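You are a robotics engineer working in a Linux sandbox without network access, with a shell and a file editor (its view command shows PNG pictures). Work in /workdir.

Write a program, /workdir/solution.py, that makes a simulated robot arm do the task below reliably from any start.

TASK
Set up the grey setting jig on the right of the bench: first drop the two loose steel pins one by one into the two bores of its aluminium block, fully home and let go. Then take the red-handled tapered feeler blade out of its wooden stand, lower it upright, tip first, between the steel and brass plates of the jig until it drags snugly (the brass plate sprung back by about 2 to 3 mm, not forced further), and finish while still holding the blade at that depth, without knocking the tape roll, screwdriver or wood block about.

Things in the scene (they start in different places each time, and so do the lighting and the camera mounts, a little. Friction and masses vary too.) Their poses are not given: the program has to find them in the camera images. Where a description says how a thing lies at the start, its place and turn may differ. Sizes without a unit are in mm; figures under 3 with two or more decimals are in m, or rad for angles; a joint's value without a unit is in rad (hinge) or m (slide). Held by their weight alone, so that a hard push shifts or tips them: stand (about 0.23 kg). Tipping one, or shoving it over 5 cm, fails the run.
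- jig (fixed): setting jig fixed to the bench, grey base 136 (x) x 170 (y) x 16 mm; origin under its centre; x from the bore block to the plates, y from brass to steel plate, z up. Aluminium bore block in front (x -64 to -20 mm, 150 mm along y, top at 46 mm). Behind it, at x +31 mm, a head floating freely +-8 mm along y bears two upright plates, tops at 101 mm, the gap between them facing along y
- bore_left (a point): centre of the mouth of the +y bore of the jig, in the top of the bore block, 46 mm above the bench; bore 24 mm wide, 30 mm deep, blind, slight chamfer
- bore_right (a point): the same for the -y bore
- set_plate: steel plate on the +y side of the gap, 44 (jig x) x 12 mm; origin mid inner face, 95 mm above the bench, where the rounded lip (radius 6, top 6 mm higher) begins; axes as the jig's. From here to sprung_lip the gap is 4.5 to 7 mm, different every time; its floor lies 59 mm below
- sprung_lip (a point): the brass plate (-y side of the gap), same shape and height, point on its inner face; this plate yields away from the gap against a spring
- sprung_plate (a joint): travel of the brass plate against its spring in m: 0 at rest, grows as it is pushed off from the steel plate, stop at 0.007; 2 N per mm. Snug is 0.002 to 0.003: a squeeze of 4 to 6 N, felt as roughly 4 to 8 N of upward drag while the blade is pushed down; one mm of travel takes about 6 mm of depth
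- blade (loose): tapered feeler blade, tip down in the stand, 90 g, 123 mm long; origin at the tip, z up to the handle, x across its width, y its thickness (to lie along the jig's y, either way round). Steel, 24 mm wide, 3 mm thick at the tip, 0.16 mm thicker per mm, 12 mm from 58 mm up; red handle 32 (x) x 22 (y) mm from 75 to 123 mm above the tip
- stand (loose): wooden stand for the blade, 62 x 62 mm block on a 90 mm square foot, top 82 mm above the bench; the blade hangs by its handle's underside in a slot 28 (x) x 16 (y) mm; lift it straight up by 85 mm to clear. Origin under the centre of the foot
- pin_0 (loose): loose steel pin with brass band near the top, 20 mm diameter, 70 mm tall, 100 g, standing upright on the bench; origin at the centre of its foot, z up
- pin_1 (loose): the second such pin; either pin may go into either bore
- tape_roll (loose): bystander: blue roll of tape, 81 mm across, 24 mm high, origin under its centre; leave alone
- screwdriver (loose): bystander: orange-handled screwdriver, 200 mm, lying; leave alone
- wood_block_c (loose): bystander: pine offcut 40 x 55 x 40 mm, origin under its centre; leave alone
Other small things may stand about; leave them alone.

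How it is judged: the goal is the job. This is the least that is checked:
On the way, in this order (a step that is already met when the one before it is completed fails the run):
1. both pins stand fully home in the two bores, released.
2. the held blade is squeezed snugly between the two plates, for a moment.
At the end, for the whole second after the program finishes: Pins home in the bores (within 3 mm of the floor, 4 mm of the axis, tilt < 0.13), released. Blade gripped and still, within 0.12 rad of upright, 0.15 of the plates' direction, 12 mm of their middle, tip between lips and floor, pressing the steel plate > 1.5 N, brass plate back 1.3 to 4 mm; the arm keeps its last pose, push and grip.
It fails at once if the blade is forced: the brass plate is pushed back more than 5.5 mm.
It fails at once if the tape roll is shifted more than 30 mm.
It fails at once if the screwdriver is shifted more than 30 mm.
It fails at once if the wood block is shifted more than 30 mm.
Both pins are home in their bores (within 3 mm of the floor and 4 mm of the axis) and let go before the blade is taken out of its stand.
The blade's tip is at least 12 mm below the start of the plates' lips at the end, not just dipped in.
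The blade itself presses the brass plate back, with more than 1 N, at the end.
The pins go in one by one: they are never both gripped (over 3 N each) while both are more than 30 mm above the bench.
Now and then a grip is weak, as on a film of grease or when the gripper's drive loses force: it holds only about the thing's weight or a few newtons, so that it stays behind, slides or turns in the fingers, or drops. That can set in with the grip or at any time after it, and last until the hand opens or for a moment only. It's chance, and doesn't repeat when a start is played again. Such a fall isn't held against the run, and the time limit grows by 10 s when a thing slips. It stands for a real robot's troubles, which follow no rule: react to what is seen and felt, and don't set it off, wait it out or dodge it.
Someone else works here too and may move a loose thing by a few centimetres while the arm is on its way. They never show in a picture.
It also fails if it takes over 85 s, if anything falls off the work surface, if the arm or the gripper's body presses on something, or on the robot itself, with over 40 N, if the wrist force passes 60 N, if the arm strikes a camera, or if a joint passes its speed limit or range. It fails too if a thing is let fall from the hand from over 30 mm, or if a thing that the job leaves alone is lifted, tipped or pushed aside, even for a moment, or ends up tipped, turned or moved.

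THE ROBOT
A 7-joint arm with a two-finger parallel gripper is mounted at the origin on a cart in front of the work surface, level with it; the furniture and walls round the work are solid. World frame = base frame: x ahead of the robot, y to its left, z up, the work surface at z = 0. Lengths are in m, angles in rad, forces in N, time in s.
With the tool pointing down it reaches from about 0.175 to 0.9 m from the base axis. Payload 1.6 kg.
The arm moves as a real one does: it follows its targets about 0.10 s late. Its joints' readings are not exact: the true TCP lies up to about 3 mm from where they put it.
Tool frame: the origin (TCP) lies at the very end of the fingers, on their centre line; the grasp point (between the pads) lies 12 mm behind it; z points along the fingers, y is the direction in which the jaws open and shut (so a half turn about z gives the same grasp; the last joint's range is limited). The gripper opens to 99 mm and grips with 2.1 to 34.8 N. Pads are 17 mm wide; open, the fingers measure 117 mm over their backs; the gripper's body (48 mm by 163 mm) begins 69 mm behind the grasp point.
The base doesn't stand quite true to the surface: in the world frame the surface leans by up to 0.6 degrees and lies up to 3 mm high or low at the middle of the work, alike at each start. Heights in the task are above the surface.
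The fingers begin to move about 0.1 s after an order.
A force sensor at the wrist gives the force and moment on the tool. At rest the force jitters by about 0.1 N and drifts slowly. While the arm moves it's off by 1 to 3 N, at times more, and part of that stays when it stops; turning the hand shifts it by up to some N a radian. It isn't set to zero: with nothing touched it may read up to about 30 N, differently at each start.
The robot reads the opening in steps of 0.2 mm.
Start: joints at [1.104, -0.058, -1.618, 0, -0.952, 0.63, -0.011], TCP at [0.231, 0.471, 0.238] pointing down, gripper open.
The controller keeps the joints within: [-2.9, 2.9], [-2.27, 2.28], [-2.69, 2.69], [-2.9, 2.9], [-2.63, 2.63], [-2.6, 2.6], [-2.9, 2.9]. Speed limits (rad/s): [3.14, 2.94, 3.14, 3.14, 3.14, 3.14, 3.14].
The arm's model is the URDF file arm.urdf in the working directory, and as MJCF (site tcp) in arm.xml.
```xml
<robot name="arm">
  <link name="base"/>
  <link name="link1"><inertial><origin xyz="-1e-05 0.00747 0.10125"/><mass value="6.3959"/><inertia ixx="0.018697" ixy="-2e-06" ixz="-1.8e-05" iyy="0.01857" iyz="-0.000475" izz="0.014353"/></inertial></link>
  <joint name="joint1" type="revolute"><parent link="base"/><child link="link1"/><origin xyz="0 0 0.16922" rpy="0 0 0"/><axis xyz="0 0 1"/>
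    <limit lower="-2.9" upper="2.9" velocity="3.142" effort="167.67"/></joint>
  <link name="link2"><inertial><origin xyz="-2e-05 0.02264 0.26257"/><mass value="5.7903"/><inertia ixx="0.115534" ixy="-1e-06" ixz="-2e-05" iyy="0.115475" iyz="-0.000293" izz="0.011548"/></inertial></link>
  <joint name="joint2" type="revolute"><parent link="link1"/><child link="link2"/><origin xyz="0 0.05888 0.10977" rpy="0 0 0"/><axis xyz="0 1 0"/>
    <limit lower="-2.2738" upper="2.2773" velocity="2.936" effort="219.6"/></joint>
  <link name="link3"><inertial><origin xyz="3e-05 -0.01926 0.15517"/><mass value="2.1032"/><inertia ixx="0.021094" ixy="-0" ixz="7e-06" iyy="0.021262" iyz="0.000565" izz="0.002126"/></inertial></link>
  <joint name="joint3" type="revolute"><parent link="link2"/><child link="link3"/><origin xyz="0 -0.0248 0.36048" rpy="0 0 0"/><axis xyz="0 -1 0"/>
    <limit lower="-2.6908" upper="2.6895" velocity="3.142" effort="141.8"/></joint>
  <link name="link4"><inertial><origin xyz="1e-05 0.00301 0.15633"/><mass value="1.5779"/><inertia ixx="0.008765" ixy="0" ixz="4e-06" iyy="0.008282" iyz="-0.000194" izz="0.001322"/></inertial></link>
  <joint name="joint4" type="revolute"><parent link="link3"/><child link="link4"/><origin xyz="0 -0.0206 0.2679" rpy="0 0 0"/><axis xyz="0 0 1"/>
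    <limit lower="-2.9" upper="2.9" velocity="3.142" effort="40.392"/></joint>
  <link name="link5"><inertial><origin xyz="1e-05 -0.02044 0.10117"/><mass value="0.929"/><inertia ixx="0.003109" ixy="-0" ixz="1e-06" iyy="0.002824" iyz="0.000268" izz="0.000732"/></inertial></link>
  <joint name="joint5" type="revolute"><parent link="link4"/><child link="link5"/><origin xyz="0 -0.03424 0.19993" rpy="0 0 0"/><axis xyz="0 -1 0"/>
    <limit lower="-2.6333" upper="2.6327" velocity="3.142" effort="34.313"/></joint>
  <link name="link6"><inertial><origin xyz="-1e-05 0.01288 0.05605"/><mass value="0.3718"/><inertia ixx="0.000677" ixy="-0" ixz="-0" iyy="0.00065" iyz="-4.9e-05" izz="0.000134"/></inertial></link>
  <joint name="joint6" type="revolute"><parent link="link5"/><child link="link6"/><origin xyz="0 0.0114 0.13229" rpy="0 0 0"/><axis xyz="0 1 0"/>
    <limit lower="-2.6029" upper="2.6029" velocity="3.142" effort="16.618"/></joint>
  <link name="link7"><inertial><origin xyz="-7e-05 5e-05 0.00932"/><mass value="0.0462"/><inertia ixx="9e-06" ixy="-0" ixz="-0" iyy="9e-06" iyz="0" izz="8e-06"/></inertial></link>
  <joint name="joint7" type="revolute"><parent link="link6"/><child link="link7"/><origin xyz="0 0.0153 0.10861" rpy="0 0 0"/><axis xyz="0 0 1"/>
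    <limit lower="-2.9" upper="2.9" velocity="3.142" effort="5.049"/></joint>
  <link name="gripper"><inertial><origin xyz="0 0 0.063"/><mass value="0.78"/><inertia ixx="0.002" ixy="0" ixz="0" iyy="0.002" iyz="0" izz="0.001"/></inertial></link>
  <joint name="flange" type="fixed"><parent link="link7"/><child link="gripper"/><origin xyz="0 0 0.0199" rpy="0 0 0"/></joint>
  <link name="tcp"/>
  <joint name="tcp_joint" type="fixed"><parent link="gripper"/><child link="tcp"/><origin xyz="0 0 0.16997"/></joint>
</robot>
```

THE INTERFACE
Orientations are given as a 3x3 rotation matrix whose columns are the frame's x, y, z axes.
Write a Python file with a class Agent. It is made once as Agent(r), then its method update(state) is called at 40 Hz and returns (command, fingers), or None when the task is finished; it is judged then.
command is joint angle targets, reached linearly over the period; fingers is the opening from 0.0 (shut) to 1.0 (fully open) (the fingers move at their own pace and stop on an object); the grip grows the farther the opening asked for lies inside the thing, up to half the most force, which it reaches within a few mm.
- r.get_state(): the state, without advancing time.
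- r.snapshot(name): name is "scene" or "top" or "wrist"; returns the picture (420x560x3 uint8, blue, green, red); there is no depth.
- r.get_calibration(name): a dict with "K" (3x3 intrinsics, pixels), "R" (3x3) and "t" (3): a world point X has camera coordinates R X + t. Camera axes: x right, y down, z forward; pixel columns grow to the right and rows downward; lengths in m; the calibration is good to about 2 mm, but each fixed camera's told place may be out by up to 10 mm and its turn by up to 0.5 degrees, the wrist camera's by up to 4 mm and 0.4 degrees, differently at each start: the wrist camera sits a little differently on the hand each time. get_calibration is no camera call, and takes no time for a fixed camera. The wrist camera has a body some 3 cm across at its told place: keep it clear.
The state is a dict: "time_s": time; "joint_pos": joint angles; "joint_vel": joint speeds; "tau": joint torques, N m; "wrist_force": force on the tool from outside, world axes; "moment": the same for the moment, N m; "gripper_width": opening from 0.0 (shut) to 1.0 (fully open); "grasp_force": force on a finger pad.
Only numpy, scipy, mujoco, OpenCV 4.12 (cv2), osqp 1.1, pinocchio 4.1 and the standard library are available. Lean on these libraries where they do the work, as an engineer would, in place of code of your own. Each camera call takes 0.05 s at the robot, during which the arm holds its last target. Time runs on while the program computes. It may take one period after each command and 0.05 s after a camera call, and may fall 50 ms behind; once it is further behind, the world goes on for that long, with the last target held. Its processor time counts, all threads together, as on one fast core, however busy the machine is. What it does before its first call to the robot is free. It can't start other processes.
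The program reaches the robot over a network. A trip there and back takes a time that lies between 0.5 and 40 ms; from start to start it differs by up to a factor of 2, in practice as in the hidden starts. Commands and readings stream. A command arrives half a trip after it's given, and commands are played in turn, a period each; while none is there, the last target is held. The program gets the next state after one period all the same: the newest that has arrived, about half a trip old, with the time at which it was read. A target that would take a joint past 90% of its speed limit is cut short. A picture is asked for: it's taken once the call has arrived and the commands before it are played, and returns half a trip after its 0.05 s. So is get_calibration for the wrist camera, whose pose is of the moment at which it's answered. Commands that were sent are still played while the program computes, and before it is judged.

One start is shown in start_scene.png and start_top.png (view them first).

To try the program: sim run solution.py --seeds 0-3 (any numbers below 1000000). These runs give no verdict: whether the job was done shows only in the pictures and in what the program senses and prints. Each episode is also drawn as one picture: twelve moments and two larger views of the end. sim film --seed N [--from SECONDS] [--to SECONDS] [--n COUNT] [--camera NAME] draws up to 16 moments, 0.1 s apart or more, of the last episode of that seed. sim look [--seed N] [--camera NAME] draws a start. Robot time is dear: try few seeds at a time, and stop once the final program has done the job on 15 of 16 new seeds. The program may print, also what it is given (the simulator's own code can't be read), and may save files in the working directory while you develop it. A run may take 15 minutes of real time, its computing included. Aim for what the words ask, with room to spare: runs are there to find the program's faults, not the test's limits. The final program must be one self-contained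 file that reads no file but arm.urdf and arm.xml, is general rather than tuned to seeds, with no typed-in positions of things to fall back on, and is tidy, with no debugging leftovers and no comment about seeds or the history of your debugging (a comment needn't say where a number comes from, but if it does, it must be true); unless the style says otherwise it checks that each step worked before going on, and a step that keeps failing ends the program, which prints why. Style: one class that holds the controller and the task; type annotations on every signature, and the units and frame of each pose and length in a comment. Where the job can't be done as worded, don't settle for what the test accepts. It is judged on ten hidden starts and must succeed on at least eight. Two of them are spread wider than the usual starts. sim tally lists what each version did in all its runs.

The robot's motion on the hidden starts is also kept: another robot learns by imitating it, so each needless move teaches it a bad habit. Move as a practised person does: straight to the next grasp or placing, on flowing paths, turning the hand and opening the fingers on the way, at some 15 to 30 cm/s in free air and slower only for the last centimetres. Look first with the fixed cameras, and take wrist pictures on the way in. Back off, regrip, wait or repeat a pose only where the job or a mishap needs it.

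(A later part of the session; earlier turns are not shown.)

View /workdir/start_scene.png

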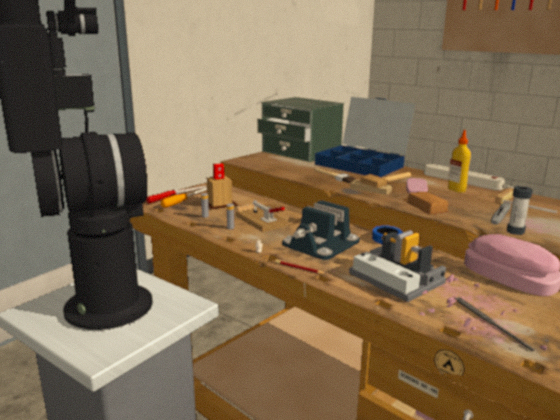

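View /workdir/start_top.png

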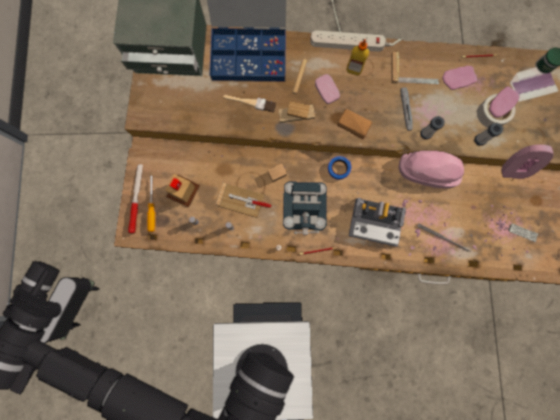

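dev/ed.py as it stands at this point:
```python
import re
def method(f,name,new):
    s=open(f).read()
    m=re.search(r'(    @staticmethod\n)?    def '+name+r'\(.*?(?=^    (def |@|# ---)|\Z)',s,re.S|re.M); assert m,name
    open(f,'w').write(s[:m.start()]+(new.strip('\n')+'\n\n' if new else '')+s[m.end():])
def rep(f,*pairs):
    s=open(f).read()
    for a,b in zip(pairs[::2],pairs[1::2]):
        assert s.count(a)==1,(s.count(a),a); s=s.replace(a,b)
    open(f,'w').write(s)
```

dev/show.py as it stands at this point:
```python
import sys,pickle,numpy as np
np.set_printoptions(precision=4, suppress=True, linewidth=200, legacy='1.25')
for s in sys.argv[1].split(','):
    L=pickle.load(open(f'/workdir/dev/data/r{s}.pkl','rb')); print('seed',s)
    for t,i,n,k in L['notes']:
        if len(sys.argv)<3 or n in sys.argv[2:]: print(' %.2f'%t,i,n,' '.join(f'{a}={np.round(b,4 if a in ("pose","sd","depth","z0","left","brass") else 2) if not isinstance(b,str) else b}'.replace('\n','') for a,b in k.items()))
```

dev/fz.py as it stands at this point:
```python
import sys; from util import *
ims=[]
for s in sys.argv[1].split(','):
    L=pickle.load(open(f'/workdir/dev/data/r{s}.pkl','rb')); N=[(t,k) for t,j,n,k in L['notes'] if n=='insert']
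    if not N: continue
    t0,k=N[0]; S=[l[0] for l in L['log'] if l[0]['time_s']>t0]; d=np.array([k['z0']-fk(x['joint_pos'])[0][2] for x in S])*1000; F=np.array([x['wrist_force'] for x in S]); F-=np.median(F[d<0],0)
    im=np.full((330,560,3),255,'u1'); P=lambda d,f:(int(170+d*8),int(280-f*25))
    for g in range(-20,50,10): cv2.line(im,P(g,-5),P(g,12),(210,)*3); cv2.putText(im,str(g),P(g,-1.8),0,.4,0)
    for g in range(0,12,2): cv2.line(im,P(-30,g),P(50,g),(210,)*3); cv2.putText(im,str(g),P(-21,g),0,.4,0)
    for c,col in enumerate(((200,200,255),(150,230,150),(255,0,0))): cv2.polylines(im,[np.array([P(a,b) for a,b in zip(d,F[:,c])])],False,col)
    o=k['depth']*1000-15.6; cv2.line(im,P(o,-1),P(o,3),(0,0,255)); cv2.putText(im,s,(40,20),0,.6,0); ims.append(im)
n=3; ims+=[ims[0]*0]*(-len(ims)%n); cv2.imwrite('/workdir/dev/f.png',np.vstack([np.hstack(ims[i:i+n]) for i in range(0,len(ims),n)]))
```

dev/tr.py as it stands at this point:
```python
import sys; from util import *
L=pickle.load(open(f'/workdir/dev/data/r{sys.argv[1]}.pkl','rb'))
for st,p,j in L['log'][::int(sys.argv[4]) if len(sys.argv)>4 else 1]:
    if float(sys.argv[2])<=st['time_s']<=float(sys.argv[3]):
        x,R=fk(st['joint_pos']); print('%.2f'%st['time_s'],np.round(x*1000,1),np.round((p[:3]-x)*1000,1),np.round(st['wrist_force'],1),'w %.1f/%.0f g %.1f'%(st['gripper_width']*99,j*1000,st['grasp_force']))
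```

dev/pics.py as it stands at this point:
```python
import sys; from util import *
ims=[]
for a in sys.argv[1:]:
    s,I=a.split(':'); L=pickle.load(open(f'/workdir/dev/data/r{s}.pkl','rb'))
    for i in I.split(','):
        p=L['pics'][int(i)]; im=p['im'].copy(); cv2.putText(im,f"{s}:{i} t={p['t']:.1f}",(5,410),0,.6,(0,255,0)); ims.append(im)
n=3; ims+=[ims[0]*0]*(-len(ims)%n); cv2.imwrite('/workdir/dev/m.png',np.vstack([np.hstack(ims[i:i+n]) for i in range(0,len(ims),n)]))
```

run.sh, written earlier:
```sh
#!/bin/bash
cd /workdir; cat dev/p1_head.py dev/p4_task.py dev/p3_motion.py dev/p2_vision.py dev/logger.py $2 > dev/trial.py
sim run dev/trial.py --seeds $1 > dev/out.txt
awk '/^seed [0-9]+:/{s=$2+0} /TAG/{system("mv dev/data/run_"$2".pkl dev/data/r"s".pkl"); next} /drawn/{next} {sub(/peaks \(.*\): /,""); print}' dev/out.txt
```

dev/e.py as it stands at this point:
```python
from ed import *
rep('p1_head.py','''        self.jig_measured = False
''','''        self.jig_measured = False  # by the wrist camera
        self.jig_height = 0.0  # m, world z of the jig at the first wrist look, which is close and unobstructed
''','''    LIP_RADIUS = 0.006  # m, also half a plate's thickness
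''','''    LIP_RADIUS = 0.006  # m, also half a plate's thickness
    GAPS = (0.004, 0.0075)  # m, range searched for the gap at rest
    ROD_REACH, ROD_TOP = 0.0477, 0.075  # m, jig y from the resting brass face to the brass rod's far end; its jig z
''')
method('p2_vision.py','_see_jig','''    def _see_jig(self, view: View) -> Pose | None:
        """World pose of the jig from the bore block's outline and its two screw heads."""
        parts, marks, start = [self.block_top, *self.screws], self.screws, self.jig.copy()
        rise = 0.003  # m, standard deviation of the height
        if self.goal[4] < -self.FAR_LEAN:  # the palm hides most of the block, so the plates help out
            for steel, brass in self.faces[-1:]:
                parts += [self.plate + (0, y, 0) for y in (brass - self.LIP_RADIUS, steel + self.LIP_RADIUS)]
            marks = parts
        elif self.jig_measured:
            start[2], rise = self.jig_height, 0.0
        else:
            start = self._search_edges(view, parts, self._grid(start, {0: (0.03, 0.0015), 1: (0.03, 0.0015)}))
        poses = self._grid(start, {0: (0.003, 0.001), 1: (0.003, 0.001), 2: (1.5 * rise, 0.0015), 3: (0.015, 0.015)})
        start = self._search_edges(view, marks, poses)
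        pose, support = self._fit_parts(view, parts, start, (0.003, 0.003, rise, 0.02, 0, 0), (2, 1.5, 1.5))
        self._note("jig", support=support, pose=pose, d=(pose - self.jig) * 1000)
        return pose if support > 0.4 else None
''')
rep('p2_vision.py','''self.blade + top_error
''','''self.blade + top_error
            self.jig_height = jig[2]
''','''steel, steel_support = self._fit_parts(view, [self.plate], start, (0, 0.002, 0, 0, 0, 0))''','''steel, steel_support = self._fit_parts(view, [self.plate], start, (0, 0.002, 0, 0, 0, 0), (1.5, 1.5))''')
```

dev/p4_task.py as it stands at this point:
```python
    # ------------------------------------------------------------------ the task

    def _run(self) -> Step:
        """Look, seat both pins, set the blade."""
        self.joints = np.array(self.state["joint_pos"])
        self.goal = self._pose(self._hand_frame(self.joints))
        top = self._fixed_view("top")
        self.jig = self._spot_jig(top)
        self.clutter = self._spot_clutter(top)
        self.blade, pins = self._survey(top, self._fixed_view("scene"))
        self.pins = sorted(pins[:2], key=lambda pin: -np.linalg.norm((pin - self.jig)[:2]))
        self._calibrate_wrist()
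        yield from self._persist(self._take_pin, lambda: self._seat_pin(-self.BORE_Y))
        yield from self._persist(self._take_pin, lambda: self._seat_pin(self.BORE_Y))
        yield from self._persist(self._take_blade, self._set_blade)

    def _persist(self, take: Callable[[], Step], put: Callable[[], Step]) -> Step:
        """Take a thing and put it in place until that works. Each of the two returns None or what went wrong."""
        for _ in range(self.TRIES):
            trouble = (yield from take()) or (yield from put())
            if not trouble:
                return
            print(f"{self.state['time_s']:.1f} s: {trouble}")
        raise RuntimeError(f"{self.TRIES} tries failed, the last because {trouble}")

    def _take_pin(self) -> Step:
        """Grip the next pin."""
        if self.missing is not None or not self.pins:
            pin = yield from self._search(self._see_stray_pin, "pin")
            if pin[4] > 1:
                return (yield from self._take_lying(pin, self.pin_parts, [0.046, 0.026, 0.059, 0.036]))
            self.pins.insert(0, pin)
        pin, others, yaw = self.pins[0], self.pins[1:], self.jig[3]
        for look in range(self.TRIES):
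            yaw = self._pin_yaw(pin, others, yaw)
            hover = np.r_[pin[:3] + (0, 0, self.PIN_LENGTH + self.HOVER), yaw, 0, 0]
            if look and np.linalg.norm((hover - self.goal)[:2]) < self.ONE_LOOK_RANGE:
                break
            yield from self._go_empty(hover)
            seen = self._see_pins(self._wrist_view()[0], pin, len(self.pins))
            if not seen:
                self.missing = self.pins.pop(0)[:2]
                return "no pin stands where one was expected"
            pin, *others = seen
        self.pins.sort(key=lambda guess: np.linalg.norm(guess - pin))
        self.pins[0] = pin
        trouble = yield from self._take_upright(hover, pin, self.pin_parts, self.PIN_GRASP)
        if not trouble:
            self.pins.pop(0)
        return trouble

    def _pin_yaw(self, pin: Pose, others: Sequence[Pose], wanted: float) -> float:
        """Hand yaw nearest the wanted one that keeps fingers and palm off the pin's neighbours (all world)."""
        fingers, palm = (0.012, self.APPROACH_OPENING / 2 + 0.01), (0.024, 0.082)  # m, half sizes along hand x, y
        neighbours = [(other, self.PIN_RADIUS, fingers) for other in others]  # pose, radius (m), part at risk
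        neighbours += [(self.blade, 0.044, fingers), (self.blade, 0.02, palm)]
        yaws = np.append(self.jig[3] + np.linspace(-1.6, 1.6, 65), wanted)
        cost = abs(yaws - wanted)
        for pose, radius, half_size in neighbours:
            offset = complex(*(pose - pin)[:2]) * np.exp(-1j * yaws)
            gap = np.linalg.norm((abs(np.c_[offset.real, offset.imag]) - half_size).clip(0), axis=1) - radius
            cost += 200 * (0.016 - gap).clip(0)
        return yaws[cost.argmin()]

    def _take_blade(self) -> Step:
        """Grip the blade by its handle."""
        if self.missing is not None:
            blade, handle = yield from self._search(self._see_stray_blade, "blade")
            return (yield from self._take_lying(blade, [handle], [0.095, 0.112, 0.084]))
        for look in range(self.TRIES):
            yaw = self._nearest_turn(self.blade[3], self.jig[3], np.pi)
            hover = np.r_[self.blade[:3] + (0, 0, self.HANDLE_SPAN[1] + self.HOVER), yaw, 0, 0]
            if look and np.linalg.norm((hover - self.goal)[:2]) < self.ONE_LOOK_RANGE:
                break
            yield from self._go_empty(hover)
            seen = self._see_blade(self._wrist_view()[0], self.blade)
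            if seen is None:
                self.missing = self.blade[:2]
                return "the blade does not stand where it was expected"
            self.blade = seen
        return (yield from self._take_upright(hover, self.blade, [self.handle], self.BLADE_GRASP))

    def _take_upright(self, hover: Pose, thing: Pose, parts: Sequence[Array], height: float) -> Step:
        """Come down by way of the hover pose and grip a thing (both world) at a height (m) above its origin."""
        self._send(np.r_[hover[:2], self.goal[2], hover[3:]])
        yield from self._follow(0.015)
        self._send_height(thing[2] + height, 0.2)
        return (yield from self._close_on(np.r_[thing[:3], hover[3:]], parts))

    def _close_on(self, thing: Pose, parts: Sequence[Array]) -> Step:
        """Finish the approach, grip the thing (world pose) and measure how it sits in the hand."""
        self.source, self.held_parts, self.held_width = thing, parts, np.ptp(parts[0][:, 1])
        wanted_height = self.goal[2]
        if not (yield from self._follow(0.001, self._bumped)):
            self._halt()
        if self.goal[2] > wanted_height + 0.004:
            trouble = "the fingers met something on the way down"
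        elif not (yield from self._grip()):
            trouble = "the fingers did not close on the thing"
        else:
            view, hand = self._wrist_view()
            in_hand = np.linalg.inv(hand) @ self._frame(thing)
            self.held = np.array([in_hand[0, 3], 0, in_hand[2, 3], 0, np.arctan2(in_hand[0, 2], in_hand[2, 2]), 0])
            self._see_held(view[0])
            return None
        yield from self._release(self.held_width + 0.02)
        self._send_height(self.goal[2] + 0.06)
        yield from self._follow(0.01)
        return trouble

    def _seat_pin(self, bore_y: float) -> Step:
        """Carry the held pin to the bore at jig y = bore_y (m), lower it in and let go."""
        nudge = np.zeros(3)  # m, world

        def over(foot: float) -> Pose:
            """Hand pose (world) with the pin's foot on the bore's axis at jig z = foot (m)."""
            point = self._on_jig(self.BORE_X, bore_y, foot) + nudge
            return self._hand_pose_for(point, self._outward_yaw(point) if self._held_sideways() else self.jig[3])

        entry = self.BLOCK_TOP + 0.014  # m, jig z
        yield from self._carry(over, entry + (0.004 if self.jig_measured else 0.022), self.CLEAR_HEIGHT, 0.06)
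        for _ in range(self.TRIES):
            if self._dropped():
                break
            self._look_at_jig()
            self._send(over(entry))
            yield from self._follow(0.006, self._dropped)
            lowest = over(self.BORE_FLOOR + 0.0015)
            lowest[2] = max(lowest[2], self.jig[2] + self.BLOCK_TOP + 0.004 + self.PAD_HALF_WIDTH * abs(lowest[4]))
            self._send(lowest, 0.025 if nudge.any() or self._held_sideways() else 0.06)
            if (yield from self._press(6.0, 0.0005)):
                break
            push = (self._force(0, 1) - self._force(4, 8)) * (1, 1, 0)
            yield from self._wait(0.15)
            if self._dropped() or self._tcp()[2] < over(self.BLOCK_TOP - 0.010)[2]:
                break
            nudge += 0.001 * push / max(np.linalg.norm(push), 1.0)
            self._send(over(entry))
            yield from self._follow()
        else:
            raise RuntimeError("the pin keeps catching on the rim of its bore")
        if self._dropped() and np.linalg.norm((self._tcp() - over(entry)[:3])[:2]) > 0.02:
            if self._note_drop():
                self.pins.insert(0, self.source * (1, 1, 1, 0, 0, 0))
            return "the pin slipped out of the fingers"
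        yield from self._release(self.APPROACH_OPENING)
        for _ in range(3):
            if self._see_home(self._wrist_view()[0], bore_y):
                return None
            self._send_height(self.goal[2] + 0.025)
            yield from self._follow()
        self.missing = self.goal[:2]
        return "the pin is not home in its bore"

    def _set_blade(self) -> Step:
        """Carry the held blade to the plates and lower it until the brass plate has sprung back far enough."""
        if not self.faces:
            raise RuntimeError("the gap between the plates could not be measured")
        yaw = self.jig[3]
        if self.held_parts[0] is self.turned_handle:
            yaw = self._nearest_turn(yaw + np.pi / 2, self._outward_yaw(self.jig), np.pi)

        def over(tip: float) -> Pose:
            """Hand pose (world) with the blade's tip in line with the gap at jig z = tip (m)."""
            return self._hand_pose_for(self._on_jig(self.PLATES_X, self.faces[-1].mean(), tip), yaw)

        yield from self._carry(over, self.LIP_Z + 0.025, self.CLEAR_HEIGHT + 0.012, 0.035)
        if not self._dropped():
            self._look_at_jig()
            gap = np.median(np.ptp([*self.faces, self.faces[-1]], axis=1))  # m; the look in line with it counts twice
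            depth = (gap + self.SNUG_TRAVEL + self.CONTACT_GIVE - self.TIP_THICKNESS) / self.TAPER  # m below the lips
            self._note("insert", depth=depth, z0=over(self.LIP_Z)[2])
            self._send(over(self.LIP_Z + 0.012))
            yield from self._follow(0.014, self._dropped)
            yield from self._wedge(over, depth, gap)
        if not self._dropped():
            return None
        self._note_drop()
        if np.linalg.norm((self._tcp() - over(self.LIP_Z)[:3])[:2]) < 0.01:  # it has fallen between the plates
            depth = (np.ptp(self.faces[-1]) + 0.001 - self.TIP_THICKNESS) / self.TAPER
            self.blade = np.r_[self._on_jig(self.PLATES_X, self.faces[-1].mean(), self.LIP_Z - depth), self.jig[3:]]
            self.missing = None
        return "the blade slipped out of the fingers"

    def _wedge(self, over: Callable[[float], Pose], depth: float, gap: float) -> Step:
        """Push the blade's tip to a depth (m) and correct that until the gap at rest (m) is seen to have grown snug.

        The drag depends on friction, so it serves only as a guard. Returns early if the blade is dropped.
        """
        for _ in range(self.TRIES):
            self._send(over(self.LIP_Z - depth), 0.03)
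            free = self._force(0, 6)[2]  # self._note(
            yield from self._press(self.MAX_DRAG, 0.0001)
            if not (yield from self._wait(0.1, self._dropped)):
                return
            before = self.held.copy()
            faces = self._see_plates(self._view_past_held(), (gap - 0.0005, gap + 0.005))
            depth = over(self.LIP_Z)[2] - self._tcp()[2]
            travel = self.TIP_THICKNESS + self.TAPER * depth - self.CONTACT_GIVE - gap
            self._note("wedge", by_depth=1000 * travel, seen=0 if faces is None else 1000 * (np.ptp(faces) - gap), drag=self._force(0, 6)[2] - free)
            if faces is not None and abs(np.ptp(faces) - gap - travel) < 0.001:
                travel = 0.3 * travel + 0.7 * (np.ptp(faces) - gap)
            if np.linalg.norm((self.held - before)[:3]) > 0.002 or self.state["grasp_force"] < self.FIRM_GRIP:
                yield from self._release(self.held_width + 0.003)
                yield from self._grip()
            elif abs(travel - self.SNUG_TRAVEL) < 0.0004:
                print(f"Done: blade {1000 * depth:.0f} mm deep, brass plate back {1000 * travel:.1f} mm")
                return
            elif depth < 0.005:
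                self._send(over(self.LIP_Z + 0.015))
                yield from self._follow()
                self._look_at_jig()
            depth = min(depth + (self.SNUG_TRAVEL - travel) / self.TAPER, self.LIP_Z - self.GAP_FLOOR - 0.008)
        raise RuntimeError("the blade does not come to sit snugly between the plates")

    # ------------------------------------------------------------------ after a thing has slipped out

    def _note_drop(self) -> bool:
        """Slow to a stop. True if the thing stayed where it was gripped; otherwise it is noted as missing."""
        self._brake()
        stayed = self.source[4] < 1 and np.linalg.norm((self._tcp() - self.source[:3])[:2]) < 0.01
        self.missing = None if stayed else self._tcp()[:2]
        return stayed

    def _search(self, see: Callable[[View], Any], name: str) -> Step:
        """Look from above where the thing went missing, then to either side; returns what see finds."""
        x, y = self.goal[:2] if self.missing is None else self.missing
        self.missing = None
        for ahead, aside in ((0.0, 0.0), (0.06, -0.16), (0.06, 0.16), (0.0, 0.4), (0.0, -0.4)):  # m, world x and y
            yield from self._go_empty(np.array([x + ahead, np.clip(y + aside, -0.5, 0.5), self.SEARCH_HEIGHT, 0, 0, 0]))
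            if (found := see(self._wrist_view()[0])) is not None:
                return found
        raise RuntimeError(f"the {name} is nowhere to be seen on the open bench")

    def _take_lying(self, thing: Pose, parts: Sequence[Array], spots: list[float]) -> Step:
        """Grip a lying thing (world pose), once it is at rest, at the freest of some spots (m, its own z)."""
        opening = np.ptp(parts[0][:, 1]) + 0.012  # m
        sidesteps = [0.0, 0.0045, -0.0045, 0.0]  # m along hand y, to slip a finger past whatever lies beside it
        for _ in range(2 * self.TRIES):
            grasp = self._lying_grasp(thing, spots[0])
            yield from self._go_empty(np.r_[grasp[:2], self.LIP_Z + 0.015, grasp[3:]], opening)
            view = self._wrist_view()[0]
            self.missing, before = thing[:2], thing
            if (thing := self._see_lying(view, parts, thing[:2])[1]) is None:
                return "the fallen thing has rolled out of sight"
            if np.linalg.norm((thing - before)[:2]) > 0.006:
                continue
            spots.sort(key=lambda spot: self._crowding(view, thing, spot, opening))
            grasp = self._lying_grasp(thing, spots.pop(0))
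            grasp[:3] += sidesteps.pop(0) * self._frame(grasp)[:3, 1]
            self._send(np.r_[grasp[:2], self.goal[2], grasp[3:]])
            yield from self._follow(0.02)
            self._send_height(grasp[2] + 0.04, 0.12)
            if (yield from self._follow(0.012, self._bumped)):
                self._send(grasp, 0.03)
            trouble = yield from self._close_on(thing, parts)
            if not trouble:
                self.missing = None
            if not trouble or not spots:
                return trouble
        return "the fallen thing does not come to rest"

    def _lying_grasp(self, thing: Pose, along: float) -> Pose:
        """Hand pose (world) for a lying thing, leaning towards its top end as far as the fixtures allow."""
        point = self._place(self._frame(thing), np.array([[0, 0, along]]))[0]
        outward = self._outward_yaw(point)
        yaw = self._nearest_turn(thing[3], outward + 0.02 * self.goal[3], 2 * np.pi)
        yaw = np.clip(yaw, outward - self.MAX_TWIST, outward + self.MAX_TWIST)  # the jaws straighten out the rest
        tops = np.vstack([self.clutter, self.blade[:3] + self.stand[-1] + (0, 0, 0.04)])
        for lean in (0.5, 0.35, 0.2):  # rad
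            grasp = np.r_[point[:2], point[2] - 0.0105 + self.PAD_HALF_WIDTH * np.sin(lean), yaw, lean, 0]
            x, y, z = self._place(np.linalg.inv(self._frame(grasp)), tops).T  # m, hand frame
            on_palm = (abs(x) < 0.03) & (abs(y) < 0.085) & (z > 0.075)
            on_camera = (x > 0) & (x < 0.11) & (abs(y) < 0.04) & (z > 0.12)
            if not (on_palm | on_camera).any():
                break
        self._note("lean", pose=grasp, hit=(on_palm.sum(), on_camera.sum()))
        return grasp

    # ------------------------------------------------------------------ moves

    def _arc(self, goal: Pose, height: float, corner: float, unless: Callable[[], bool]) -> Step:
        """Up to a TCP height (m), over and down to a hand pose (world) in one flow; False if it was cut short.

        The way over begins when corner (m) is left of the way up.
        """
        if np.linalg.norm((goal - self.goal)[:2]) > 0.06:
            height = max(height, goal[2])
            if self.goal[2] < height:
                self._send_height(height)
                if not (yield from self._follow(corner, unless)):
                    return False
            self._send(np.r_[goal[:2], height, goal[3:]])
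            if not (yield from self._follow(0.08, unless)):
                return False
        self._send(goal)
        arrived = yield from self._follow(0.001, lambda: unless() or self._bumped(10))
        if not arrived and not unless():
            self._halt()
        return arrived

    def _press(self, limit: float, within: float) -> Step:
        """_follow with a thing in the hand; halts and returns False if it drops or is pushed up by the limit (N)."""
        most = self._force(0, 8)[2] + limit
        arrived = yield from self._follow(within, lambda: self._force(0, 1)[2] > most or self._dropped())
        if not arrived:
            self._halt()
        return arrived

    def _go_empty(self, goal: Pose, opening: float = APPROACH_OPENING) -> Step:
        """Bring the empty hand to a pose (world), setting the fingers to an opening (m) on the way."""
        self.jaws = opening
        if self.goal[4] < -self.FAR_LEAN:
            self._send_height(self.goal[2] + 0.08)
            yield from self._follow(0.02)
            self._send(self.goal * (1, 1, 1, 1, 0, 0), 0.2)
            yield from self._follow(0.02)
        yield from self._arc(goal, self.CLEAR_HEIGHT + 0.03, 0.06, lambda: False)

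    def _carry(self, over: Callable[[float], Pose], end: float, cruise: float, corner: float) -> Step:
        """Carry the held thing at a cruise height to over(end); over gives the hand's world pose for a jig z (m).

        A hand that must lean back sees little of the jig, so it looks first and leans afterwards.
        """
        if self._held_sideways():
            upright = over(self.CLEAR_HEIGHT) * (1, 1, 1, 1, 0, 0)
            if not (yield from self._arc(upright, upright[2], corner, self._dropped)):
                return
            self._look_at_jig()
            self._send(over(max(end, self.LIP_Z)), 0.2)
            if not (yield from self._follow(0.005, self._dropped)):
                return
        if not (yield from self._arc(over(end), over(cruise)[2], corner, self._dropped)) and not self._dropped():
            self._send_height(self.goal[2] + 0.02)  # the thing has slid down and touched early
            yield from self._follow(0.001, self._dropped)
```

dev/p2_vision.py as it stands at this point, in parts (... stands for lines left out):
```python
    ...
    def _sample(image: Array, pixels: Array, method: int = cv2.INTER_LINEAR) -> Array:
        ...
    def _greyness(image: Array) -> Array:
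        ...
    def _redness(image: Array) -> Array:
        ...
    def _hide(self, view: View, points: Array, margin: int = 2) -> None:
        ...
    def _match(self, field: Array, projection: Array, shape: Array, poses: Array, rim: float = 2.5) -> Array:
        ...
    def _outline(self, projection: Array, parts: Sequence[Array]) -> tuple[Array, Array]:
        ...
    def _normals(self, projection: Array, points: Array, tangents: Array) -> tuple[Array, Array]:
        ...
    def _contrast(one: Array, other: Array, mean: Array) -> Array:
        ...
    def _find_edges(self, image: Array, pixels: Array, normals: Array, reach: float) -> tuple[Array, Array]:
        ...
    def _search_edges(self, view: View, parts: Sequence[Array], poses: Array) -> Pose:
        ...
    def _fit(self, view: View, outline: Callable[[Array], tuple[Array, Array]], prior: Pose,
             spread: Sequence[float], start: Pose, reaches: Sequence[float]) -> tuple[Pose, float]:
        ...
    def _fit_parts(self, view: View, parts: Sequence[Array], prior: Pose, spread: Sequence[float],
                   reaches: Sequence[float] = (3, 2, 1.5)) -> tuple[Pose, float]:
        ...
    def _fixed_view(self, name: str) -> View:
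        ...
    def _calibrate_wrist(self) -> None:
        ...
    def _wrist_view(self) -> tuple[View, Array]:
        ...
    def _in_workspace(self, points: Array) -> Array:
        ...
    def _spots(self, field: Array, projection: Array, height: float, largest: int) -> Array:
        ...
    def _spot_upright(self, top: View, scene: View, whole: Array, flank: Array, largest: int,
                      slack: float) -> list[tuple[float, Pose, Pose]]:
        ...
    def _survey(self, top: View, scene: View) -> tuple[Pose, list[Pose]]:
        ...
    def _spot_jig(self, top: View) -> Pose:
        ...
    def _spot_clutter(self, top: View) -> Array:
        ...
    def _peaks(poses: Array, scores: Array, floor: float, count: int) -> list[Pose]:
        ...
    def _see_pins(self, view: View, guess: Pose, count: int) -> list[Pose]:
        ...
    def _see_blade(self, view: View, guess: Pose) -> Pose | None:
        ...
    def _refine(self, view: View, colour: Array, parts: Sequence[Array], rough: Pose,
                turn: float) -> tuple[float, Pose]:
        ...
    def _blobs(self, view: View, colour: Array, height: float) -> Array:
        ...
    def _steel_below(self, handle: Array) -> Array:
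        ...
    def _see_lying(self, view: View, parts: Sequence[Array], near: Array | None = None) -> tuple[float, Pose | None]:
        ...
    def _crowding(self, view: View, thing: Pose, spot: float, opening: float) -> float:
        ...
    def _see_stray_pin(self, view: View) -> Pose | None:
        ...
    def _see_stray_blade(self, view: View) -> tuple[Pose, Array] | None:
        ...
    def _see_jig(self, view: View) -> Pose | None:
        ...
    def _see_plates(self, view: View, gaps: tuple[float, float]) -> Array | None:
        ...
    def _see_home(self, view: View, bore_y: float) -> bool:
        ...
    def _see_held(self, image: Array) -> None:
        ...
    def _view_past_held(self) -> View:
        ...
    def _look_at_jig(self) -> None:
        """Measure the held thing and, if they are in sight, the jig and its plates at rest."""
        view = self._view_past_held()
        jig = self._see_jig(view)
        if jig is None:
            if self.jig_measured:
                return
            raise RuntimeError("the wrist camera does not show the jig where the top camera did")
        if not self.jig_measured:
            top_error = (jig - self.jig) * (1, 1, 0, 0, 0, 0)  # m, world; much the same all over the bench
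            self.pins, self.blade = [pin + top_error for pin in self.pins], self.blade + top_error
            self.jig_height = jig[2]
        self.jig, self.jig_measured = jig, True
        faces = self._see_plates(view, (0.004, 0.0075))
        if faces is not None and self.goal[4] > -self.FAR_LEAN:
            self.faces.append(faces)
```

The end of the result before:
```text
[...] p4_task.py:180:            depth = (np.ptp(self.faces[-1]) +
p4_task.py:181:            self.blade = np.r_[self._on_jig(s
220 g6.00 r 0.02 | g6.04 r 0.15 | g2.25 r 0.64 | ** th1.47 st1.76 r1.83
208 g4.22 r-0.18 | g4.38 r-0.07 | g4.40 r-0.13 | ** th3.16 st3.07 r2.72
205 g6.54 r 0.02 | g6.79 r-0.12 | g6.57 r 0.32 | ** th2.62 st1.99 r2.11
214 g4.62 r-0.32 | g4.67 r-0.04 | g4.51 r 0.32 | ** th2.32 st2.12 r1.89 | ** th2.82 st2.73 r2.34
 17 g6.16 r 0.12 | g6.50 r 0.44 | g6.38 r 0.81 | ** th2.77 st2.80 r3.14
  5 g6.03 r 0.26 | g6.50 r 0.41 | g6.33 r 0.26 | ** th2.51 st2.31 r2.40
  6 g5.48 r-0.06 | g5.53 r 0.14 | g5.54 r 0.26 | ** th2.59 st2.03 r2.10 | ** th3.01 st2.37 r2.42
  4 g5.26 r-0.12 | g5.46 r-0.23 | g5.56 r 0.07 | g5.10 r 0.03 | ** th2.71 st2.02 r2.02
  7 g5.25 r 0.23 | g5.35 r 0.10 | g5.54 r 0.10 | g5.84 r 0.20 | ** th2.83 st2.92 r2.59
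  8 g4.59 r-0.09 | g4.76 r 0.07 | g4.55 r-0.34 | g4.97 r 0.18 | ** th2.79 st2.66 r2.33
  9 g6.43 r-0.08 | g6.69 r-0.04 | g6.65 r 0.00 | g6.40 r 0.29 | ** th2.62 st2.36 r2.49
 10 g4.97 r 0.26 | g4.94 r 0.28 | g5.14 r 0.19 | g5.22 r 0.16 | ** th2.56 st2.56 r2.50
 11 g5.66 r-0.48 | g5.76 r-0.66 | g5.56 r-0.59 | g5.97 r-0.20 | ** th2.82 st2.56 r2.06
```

```bash
cd /workdir/dev; cat > e.py <<'EOF'
from ed import *
import re
s=open('p1_head.py').read()
s=re.sub(r'    CONTACT_GIVE = .*\n',"    CONTACT_GIVE = 0.0003  # m by which the measured gap stays below the blade's thickness\n",s)
s=re.sub(r'        self.faces: .*\n','''        self.brass_y = 0.0  # m, jig y of the resting brass plate's inner face
        self.gaps: list[float] = []  # m along jig y between the resting plates, per look
        self.rod_spans: list[float] = []  # m along jig y from the resting brass face to the rod's far end, per look
''',s)
s=re.sub(r'    GAPS = .*\n.*\n','''    GAP_RANGE = (0.004, 0.0075)  # m, believable readings of the gap at rest
    ROD_SPAN, ROD_TOP = 0.0477, 0.075  # m, jig y from the resting brass face to the setting rod's far end; its jig z
''',s)
open('p1_head.py','w').write(s)
method('p2_vision.py','_see_plates','''    def _see_plates(self, view: View) -> tuple[float, float | None] | None:
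        """Jig y (m) of the brass plate's inner face and, if the steel plate shows clearly, the gap at rest (m)."""
        view = view[0], view[1] @ self._frame(self.jig)
        yellow = np.log((view[0][..., 2] + 2) / (view[0][..., 0] + 2))
        poses = self._grid(np.array([0, -0.010, 0, 0, 0, 0]), {1: (0.015, 0.0005)})  # of the plate's mid-plane
        start = poses[self._match(yellow, view[1], self.plate, poses).argmax()]
        brass, support = self._fit_parts(view, [self.plate], start, (0.001, 0.002, 0.001, 0.005, 0, 0.005))
        if support < 0.5:
            return None
        low, high = self.GAP_RANGE
        beside = brass + np.r_[self._frame(brass)[:3, 1] * (2 * self.LIP_RADIUS + (low + high) / 2), 0, 0, 0]
        start = self._search_edges(view, [self.plate], self._grid(beside, {1: ((high - low) / 2, 0.00025)}))
        steel, support = self._fit_parts(view, [self.plate], start, (0, 0.002, 0, 0, 0, 0))
        middles = self._place(self._frame(np.array([steel, brass])), np.array([[self.PLATES_X, 0, self.LIP_Z]]))
        steel_y, brass_y = middles[:, 0, 1] + (-self.LIP_RADIUS, self.LIP_RADIUS)
        gap = steel_y - brass_y
        self._note("plates", sup=support, faces=np.array([steel_y, brass_y]) * 1000, gap=1000 * gap)
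        return brass_y, gap if support > 0.25 and low < gap < high else None

    def _see_rod(self, view: View, brass_y: float) -> float | None:
        """Distance (m along jig y) from the brass face at jig y = brass_y (m) to the far end of the setting rod.

        The rod is part of the floating head, so this distance grows by just the brass plate's travel.
        """
        spans = self.ROD_SPAN + np.arange(-0.004, 0.009, 0.0001)
        strip = self._box(self.PLATES_X + np.linspace(-0.002, 0.002, 5), brass_y + spans, (self.ROD_TOP,))
        pixels = self._project(view[1] @ self._frame(self.jig), strip).reshape(5, -1, 2)
        yellow = self._sample(view[0], pixels, cv2.INTER_CUBIC).mean(0) @ (-1, 0, 1)
        fall = yellow[:-10] - yellow[10:]
        return np.average(spans[5:-5], weights=(fall - fall.max() / 2).clip(0)) if fall.max() > 8 else None

    def _see_travel(self, view: View) -> float | None:
        """How far (m along jig y) the brass plate has sprung back, if that is in sight."""
        plates = self._see_plates(view)
        span = plates and self._see_rod(view, plates[0])
        return span - np.median(self.rod_spans or self.ROD_SPAN) if span else None
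''')
rep('p2_vision.py','''            for steel, brass in self.faces[-1:]:
                parts += [self.plate + (0, y, 0) for y in (brass - self.LIP_RADIUS, steel + self.LIP_RADIUS)]
''','''            for gap in self.gaps[-1:]:
                parts += [self.plate + (0, self.brass_y + y, 0) for y in (-self.LIP_RADIUS, gap + self.LIP_RADIUS)]
''','''        faces = self._see_plates(view, (0.004, 0.0075))
        if faces is not None and self.goal[4] > -self.FAR_LEAN:
            self.faces.append(faces)
''','''        if self.goal[4] > -self.FAR_LEAN and (plates := self._see_plates(view)):
            self.brass_y, gap = plates
            if gap:
                self.gaps.append(gap)
            if span := self._see_rod(view, self.brass_y):
                self.rod_spans.append(span)
''')
rep('p4_task.py','''        if not self.faces:
            raise RuntimeError("the gap between the plates could not be measured")
''','''        if not self.gaps:
            raise RuntimeError("the gap between the plates could not be measured")
''','''        def over(tip: float) -> Pose:
            """Hand pose (world) with the blade's tip in line with the gap at jig z = tip (m)."""
            return self._hand_pose_for(self._on_jig(self.PLATES_X, self.faces[-1].mean(), tip), yaw)
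''','''        def in_gap(height: float) -> Array:
            """World position (m) of the middle of the gap at jig z = height (m)."""
            return self._on_jig(self.PLATES_X, self.brass_y + np.median(self.gaps) / 2, height)

        def over(tip: float) -> Pose:
            """Hand pose (world) with the blade's tip in line with the gap at jig z = tip (m)."""
            return self._hand_pose_for(in_gap(tip), yaw)
''','''            gap = np.median(np.ptp([*self.faces, self.faces[-1]], axis=1))  # m; the look in line with it counts twice
            depth = (gap + self.SNUG_TRAVEL + self.CONTACT_GIVE - self.TIP_THICKNESS) / self.TAPER  # m below the lips
            self._note("insert", depth=depth, z0=over(self.LIP_Z)[2])
''','''            self._note("insert", depth=self._depth_for(self.SNUG_TRAVEL), z0=over(self.LIP_Z)[2])
''','self._wedge(over, depth, gap)','self._wedge(over)','''            depth = (np.ptp(self.faces[-1]) + 0.001 - self.TIP_THICKNESS) / self.TAPER
            self.blade = np.r_[self._on_jig(self.PLATES_X, self.faces[-1].mean(), self.LIP_Z - depth), self.jig[3:]]
            self.missing = None
''','''            self.blade, self.missing = np.r_[in_gap(self.LIP_Z - self._depth_for(0.001)), self.jig[3:]], None
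''')
method('p4_task.py','_wedge','''    def _depth_for(self, travel: float) -> float:
        """Depth (m) of the blade's tip below the lips at which it pushes the brass plate back by a travel (m)."""
        return (np.median(self.gaps) + travel + self.CONTACT_GIVE - self.TIP_THICKNESS) / self.TAPER

    def _wedge(self, over: Callable[[float], Pose]) -> Step:
        """Push the blade in and correct its depth until the brass plate is seen to have sprung back snugly.

        over gives the hand's world pose for a jig z (m) of the tip. The drag depends on friction, so it serves only
        as a guard. Returns early if the blade is dropped.
        """
        depth = self._depth_for(self.SNUG_TRAVEL)
        free = self._force(0, 6)[2]  # self._note(
        for _ in range(self.TRIES):
            self._send(over(self.LIP_Z - depth), 0.03)
            yield from self._press(self.MAX_DRAG, 0.0001)
            if not (yield from self._wait(0.1, self._dropped)):
                return
            before = self.held.copy()
            seen = self._see_travel(self._view_past_held())
            depth = over(self.LIP_Z)[2] - self._tcp()[2]
            travel, source = self.TAPER * (depth - self._depth_for(0.0)), "depth alone"
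            self._note("wedge", by_depth=1000 * travel, seen=1000 * (seen or 0), drag=self._force(0, 6)[2] - free, rest=np.array(self.rod_spans) * 1000)
            if seen is not None and abs(seen - travel) < 0.002:
                travel, source = 0.3 * travel + 0.7 * seen, "picture and depth"
            if np.linalg.norm((self.held - before)[:3]) > 0.002 or self.state["grasp_force"] < self.FIRM_GRIP:
                yield from self._release(self.held_width + 0.003)
                yield from self._grip()
            elif abs(travel - self.SNUG_TRAVEL) < 0.00035:
                print(f"Done: blade {1000 * depth:.0f} mm deep, brass plate back {1000 * travel:.1f} mm by {source}")
                return
            elif depth < 0.005:
                self._send(over(self.LIP_Z + 0.015))
                yield from self._follow()
                self._look_at_jig()
            depth = min(depth + (self.SNUG_TRAVEL - travel) / self.TAPER, self.LIP_Z - self.GAP_FLOOR - 0.008)
        raise RuntimeError("the blade does not come to sit snugly between the plates")
''')
EOF
python3 e.py; grep -n "faces" p*.py | cut -c1-100; ./run.sh 220,214,13; python3 show.py 220,214,13 plates wedge; python3 fz.py 220,214,13; cat inj.py
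```

View /workdir/dev/f.png

```text
p2_vision.py:427:        self._note("plates", sup=support, faces=np.array([steel_y, brass_y]) * 1000
seed 220: ran (29.64 s, 0.07 s of it while the program computed)
  {'wrist_N': 1.83, 'joint_speed': 0.2}
  printed:
    Done: blade 36 mm deep, brass plate back 2.7 mm by picture and depth
seed 214: ran (29.52 s, 0.05 s of it while the program computed)
  {'wrist_N': 2.01, 'joint_speed': 0.28}; upsets: ['pin_0 was moved 24 mm at 2.1 s']
  printed:
    Done: blade 32 mm deep, brass plate back 2.4 mm by picture and depth
seed 13: ran (30.22 s, 0.07 s of it while the program computed)
  {'wrist_N': 2.09, 'joint_speed': 0.28}; upsets: ['pin_0 was moved 32 mm at 1.6 s']
  printed:
    Done: blade 41 mm deep, brass plate back 2.3 mm by picture and depth
3 run
seed 220
 7.16 5 plates sup=0.62 faces=[ 2.1  -3.92] gap=6.01
 16.51 9 plates sup=0.68 faces=[ 1.77 -4.28] gap=6.04
 25.87 13 plates sup=0.37 faces=[-2.11 -4.49] gap=2.38
 28.15 14 plates sup=0.81 faces=[ 3.18 -5.8 ] gap=8.98
 28.15 14 wedge by_depth=2.46 seen=2.84 drag=2.68 rest=[47.77 47.88 48.13]
seed 214
 7.14 5 plates sup=0.62 faces=[5.24 0.64] gap=4.59
 15.68 9 plates sup=0.74 faces=[5.17 0.47] gap=4.69
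 25.03 13 plates sup=0.62 faces=[4.85 0.19] gap=4.66
 27.25 14 plates sup=0.7 faces=[ 5.27 -0.83] gap=6.1
 27.25 14 wedge by_depth=2.53 seen=1.68 drag=1.41 rest=[47.36 47.64 47.89]
 28.02 15 plates sup=0.81 faces=[ 5.53 -0.98] gap=6.51
 28.02 15 wedge by_depth=3.14 seen=2.12 drag=1.99 rest=[47.36 47.64 47.89]
seed 13
 7.12 5 plates sup=0.61 faces=[ 6.71 -0.07] gap=6.78
 16.62 9 plates sup=0.85 faces=[ 6.44 -0.39] gap=6.83
 26.31 13 plates sup=0.93 faces=[ 6.35 -0.67] gap=7.02
 28.72 14 plates sup=1.0 faces=[ 7.71 -1.65] gap=9.36
 28.72 14 wedge by_depth=2.47 seen=2.16 drag=3.24 rest=[48.12 47.96 47.72]

_Logged = Agent
class Agent(_Logged):
    DROP = {0: 0.08}   # carry number -> distance from the source at which the fingers let go
    n = -1; until = 0
    def _carry(s, *a):
        s.n += 1; yield from super()._carry(*a)
    def update(s, st):
        out = super().update(st)
        if out and s.n in s.DROP and np.linalg.norm((s._tcp() - s.source[:3])[:2]) > s.DROP[s.n]:
            s.DROP = {k: v for k, v in s.DROP.items() if k != s.n}; s.until = st['time_s'] + 0.2; print('INJECT', st['time_s'])
        return (out[0], 0.27) if out and st['time_s'] < s.until else out
```

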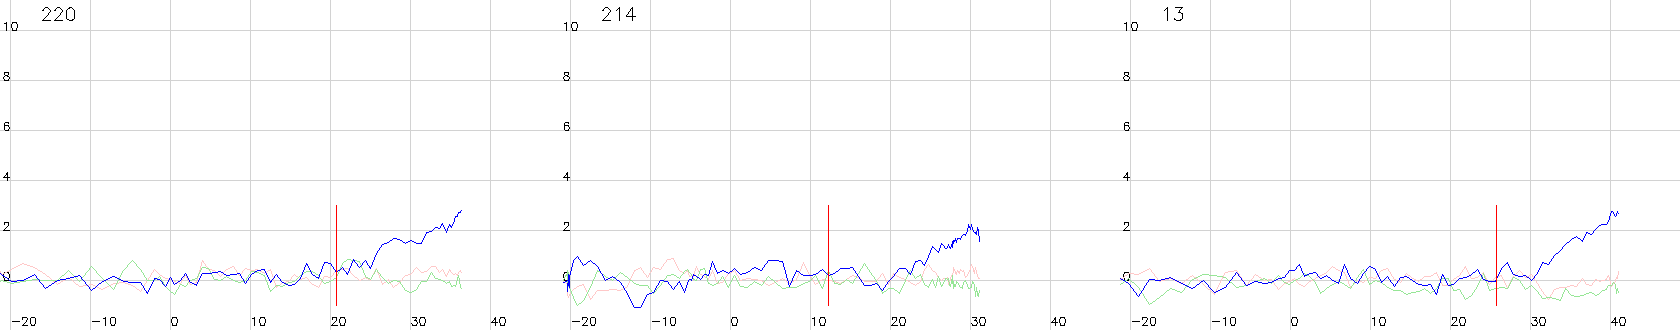

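```bash
cd /workdir/dev; python3 show.py 214 jig held insert| cut -c1-170; python3 tr.py 214 25 28.2 4; python3 pics.py 214:12,13,14,15
```

View /workdir/dev/m.png

```text
seed 214
 3.67 4 held support=0.97 pose=[-0.0001 -0.     -0.0405 -0.     -0.0002  0.    ] d=[ 0.02 -0.01 -0.36 -0.   -0.97  0.  ]
 7.14 5 held support=0.94 pose=[-0.0002 -0.0001 -0.0406 -0.      0.0005  0.    ] d=[-0.07 -0.06 -0.03 -0.    0.71  0.  ]
 7.14 5 jig support=0.98 pose=[ 0.4738 -0.3824 -0.0036  0.239   0.     -0.    ] d=[ 7.32  4.34 -3.58 -1.99  0.   -0.  ]
 13.14 8 held support=0.97 pose=[-0.0004  0.     -0.0411 -0.      0.0034  0.    ] d=[-0.27  0.04 -1.19 -0.    2.75  0.  ]
 15.68 9 held support=0.97 pose=[-0.0005 -0.0001 -0.0414 -0.      0.0013  0.    ] d=[-0.14 -0.14 -0.22 -0.   -2.1   0.  ]
 15.68 9 jig support=0.88 pose=[ 0.4737 -0.382  -0.0036  0.24    0.     -0.    ] d=[-0.08  0.38  0.    0.92  0.   -0.  ]
 21.47 12 held support=1.0 pose=[ 0.0006  0.0002 -0.0861  0.     -0.0054 -0.    ] d=[ 0.75  0.21  1.11  0.   -5.92 -0.  ]
 25.03 13 held support=0.71 pose=[ 0.0126  0.0007 -0.0905 -0.     -0.1683 -0.    ] d=[  11.96    0.54   -4.37   -0.   -162.91   -0.  ]
 25.03 13 jig support=0.74 pose=[ 0.4745 -0.3817 -0.0036  0.2419  0.     -0.    ] d=[ 0.82  0.28 -0.    1.94  0.    0.  ]
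 25.03 13 insert depth=0.0279 z0=0.1827
 27.25 14 held support=0.84 pose=[ 0.0124  0.0006 -0.0909 -0.     -0.1699 -0.    ] d=[-0.18 -0.12 -0.39  0.   -1.53  0.  ]
 28.02 15 held support=0.87 pose=[ 0.0122  0.0006 -0.0911 -0.     -0.1704 -0.    ] d=[-0.16 -0.01 -0.25  0.   -0.52 -0.  ]
25.11 [ 502.3 -371.7  202.9] [ 0.8 -0.4 -0.6] [-3.9  2.  -0.9] w 22.0/10 g 17.2
25.21 [ 502.6 -371.9  202.9] [ 1.1 -0.2 -1.6] [-3.8  2.3 -1.1] w 22.0/10 g 17.2
25.31 [ 502.8 -372.5  203.1] [ 1.7  0.4 -3.5] [-4.3  2.  -1.4] w 22.0/10 g 17.2
25.41 [ 504.2 -372.6  201.8] [ 1.1  0.6 -4.2] [-4.  1. -0.] w 22.0/10 g 17.2
25.51 [ 505.8 -372.1  198.3] [ 0.4  0.2 -3.5] [-4.2  2.1 -0.9] w 22.0/10 g 17.2
25.61 [ 506.5 -371.7  194.7] [ 0.3 -0.2 -2.6] [-3.4  1.9 -2. ] w 22.0/10 g 17.2
25.71 [ 507.6 -371.5  191.4] [-0.7 -0.4 -1.8] [-3.3  1.8 -0.9] w 22.0/10 g 17.2
25.81 [ 507.7 -371.3  188.5] [-0.9 -0.6 -1.7] [-3.5  2.3 -1.4] w 22.0/10 g 17.2
25.91 [ 506.8 -371.3  187.3] [ 0.  -0.6 -3.5] [-3.6  2.  -0.7] w 22.0/10 g 17.2
26.01 [ 506.7 -371.3  185.4] [ 0.1 -0.6 -4.6] [-3.7  1.9 -0.7] w 22.0/10 g 17.2
26.11 [ 506.8 -371.6  183. ] [-0.  -0.3 -5.2] [-3.5  1.7 -0.7] w 22.0/10 g 17.2
26.21 [ 506.8 -371.8  179.7] [ 0.  -0.1 -4.9] [-3.7  1.9 -0.4] w 22.0/10 g 17.2
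26.31 [ 506.8 -371.8  176.1] [ 0.1 -0.1 -4.3] [-3.7  1.7 -0.2] w 22.0/10 g 17.2
26.41 [ 506.7 -371.9  172.8] [ 0.1 -0.  -4. ] [-3.5  2.  -0.8] w 22.0/10 g 17.2
26.51 [ 506.8 -371.9  169.7] [ 0.1 -0.  -3.9] [-3.8  1.9 -0.7] w 22.0/10 g 17.2
26.61 [ 506.8 -371.9  166.7] [ 0.1  0.  -3.9] [-3.7  2.3 -0.8] w 22.0/10 g 17.2
26.71 [ 506.7 -371.9  163.7] [ 0.1 -0.  -3.8] [-3.5  1.5 -1.4] w 22.0/10 g 17.3
26.81 [ 506.8 -371.9  160.8] [ 0.   0.  -3.1] [-3.7  2.  -0.5] w 22.0/10 g 17.2
26.91 [ 506.9 -372.   158.4] [-0.1  0.1 -2.3] [-3.3  1.8 -0.3] w 22.0/10 g 17.2
27.01 [ 506.9 -372.   156.7] [-0.1  0.1 -1.5] [-3.6  2.1  0.2] w 22.0/10 g 17.2
27.11 [ 507.  -372.1  155.6] [-0.2  0.2 -0.7] [-3.7  2.   0.4] w 22.0/10 g 17.2
27.27 [ 507.1 -372.1  155. ] [-0.2  0.2 -0.1] [-3.5  2.1  0.6] w 22.0/10 g 17.2
27.38 [ 507.  -372.1  154.9] [-0.1  0.2 -0.3] [-3.7  1.9  0.6] w 22.0/10 g 17.2
27.48 [ 506.9 -372.1  154.7] [ 0.   0.2 -0.8] [-3.3  1.7  0.6] w 22.0/10 g 17.2
27.57 [ 506.9 -372.1  154.1] [ 0.1  0.3 -1. ] [-3.5  1.8  0.7] w 22.0/10 g 17.2
27.68 [ 506.9 -372.   153.3] [ 0.2  0.3 -0.9] [-3.6  2.   0.8] w 22.0/10 g 17.2
27.77 [ 506.8 -372.1  152.5] [ 0.3  0.4 -0.9] [-3.1  1.7  1.3] w 22.0/10 g 17.2
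27.88 [ 506.9 -372.1  151.9] [ 0.3  0.4 -0.4] [-3.5  1.7  0.9] w 22.0/10 g 17.2
```

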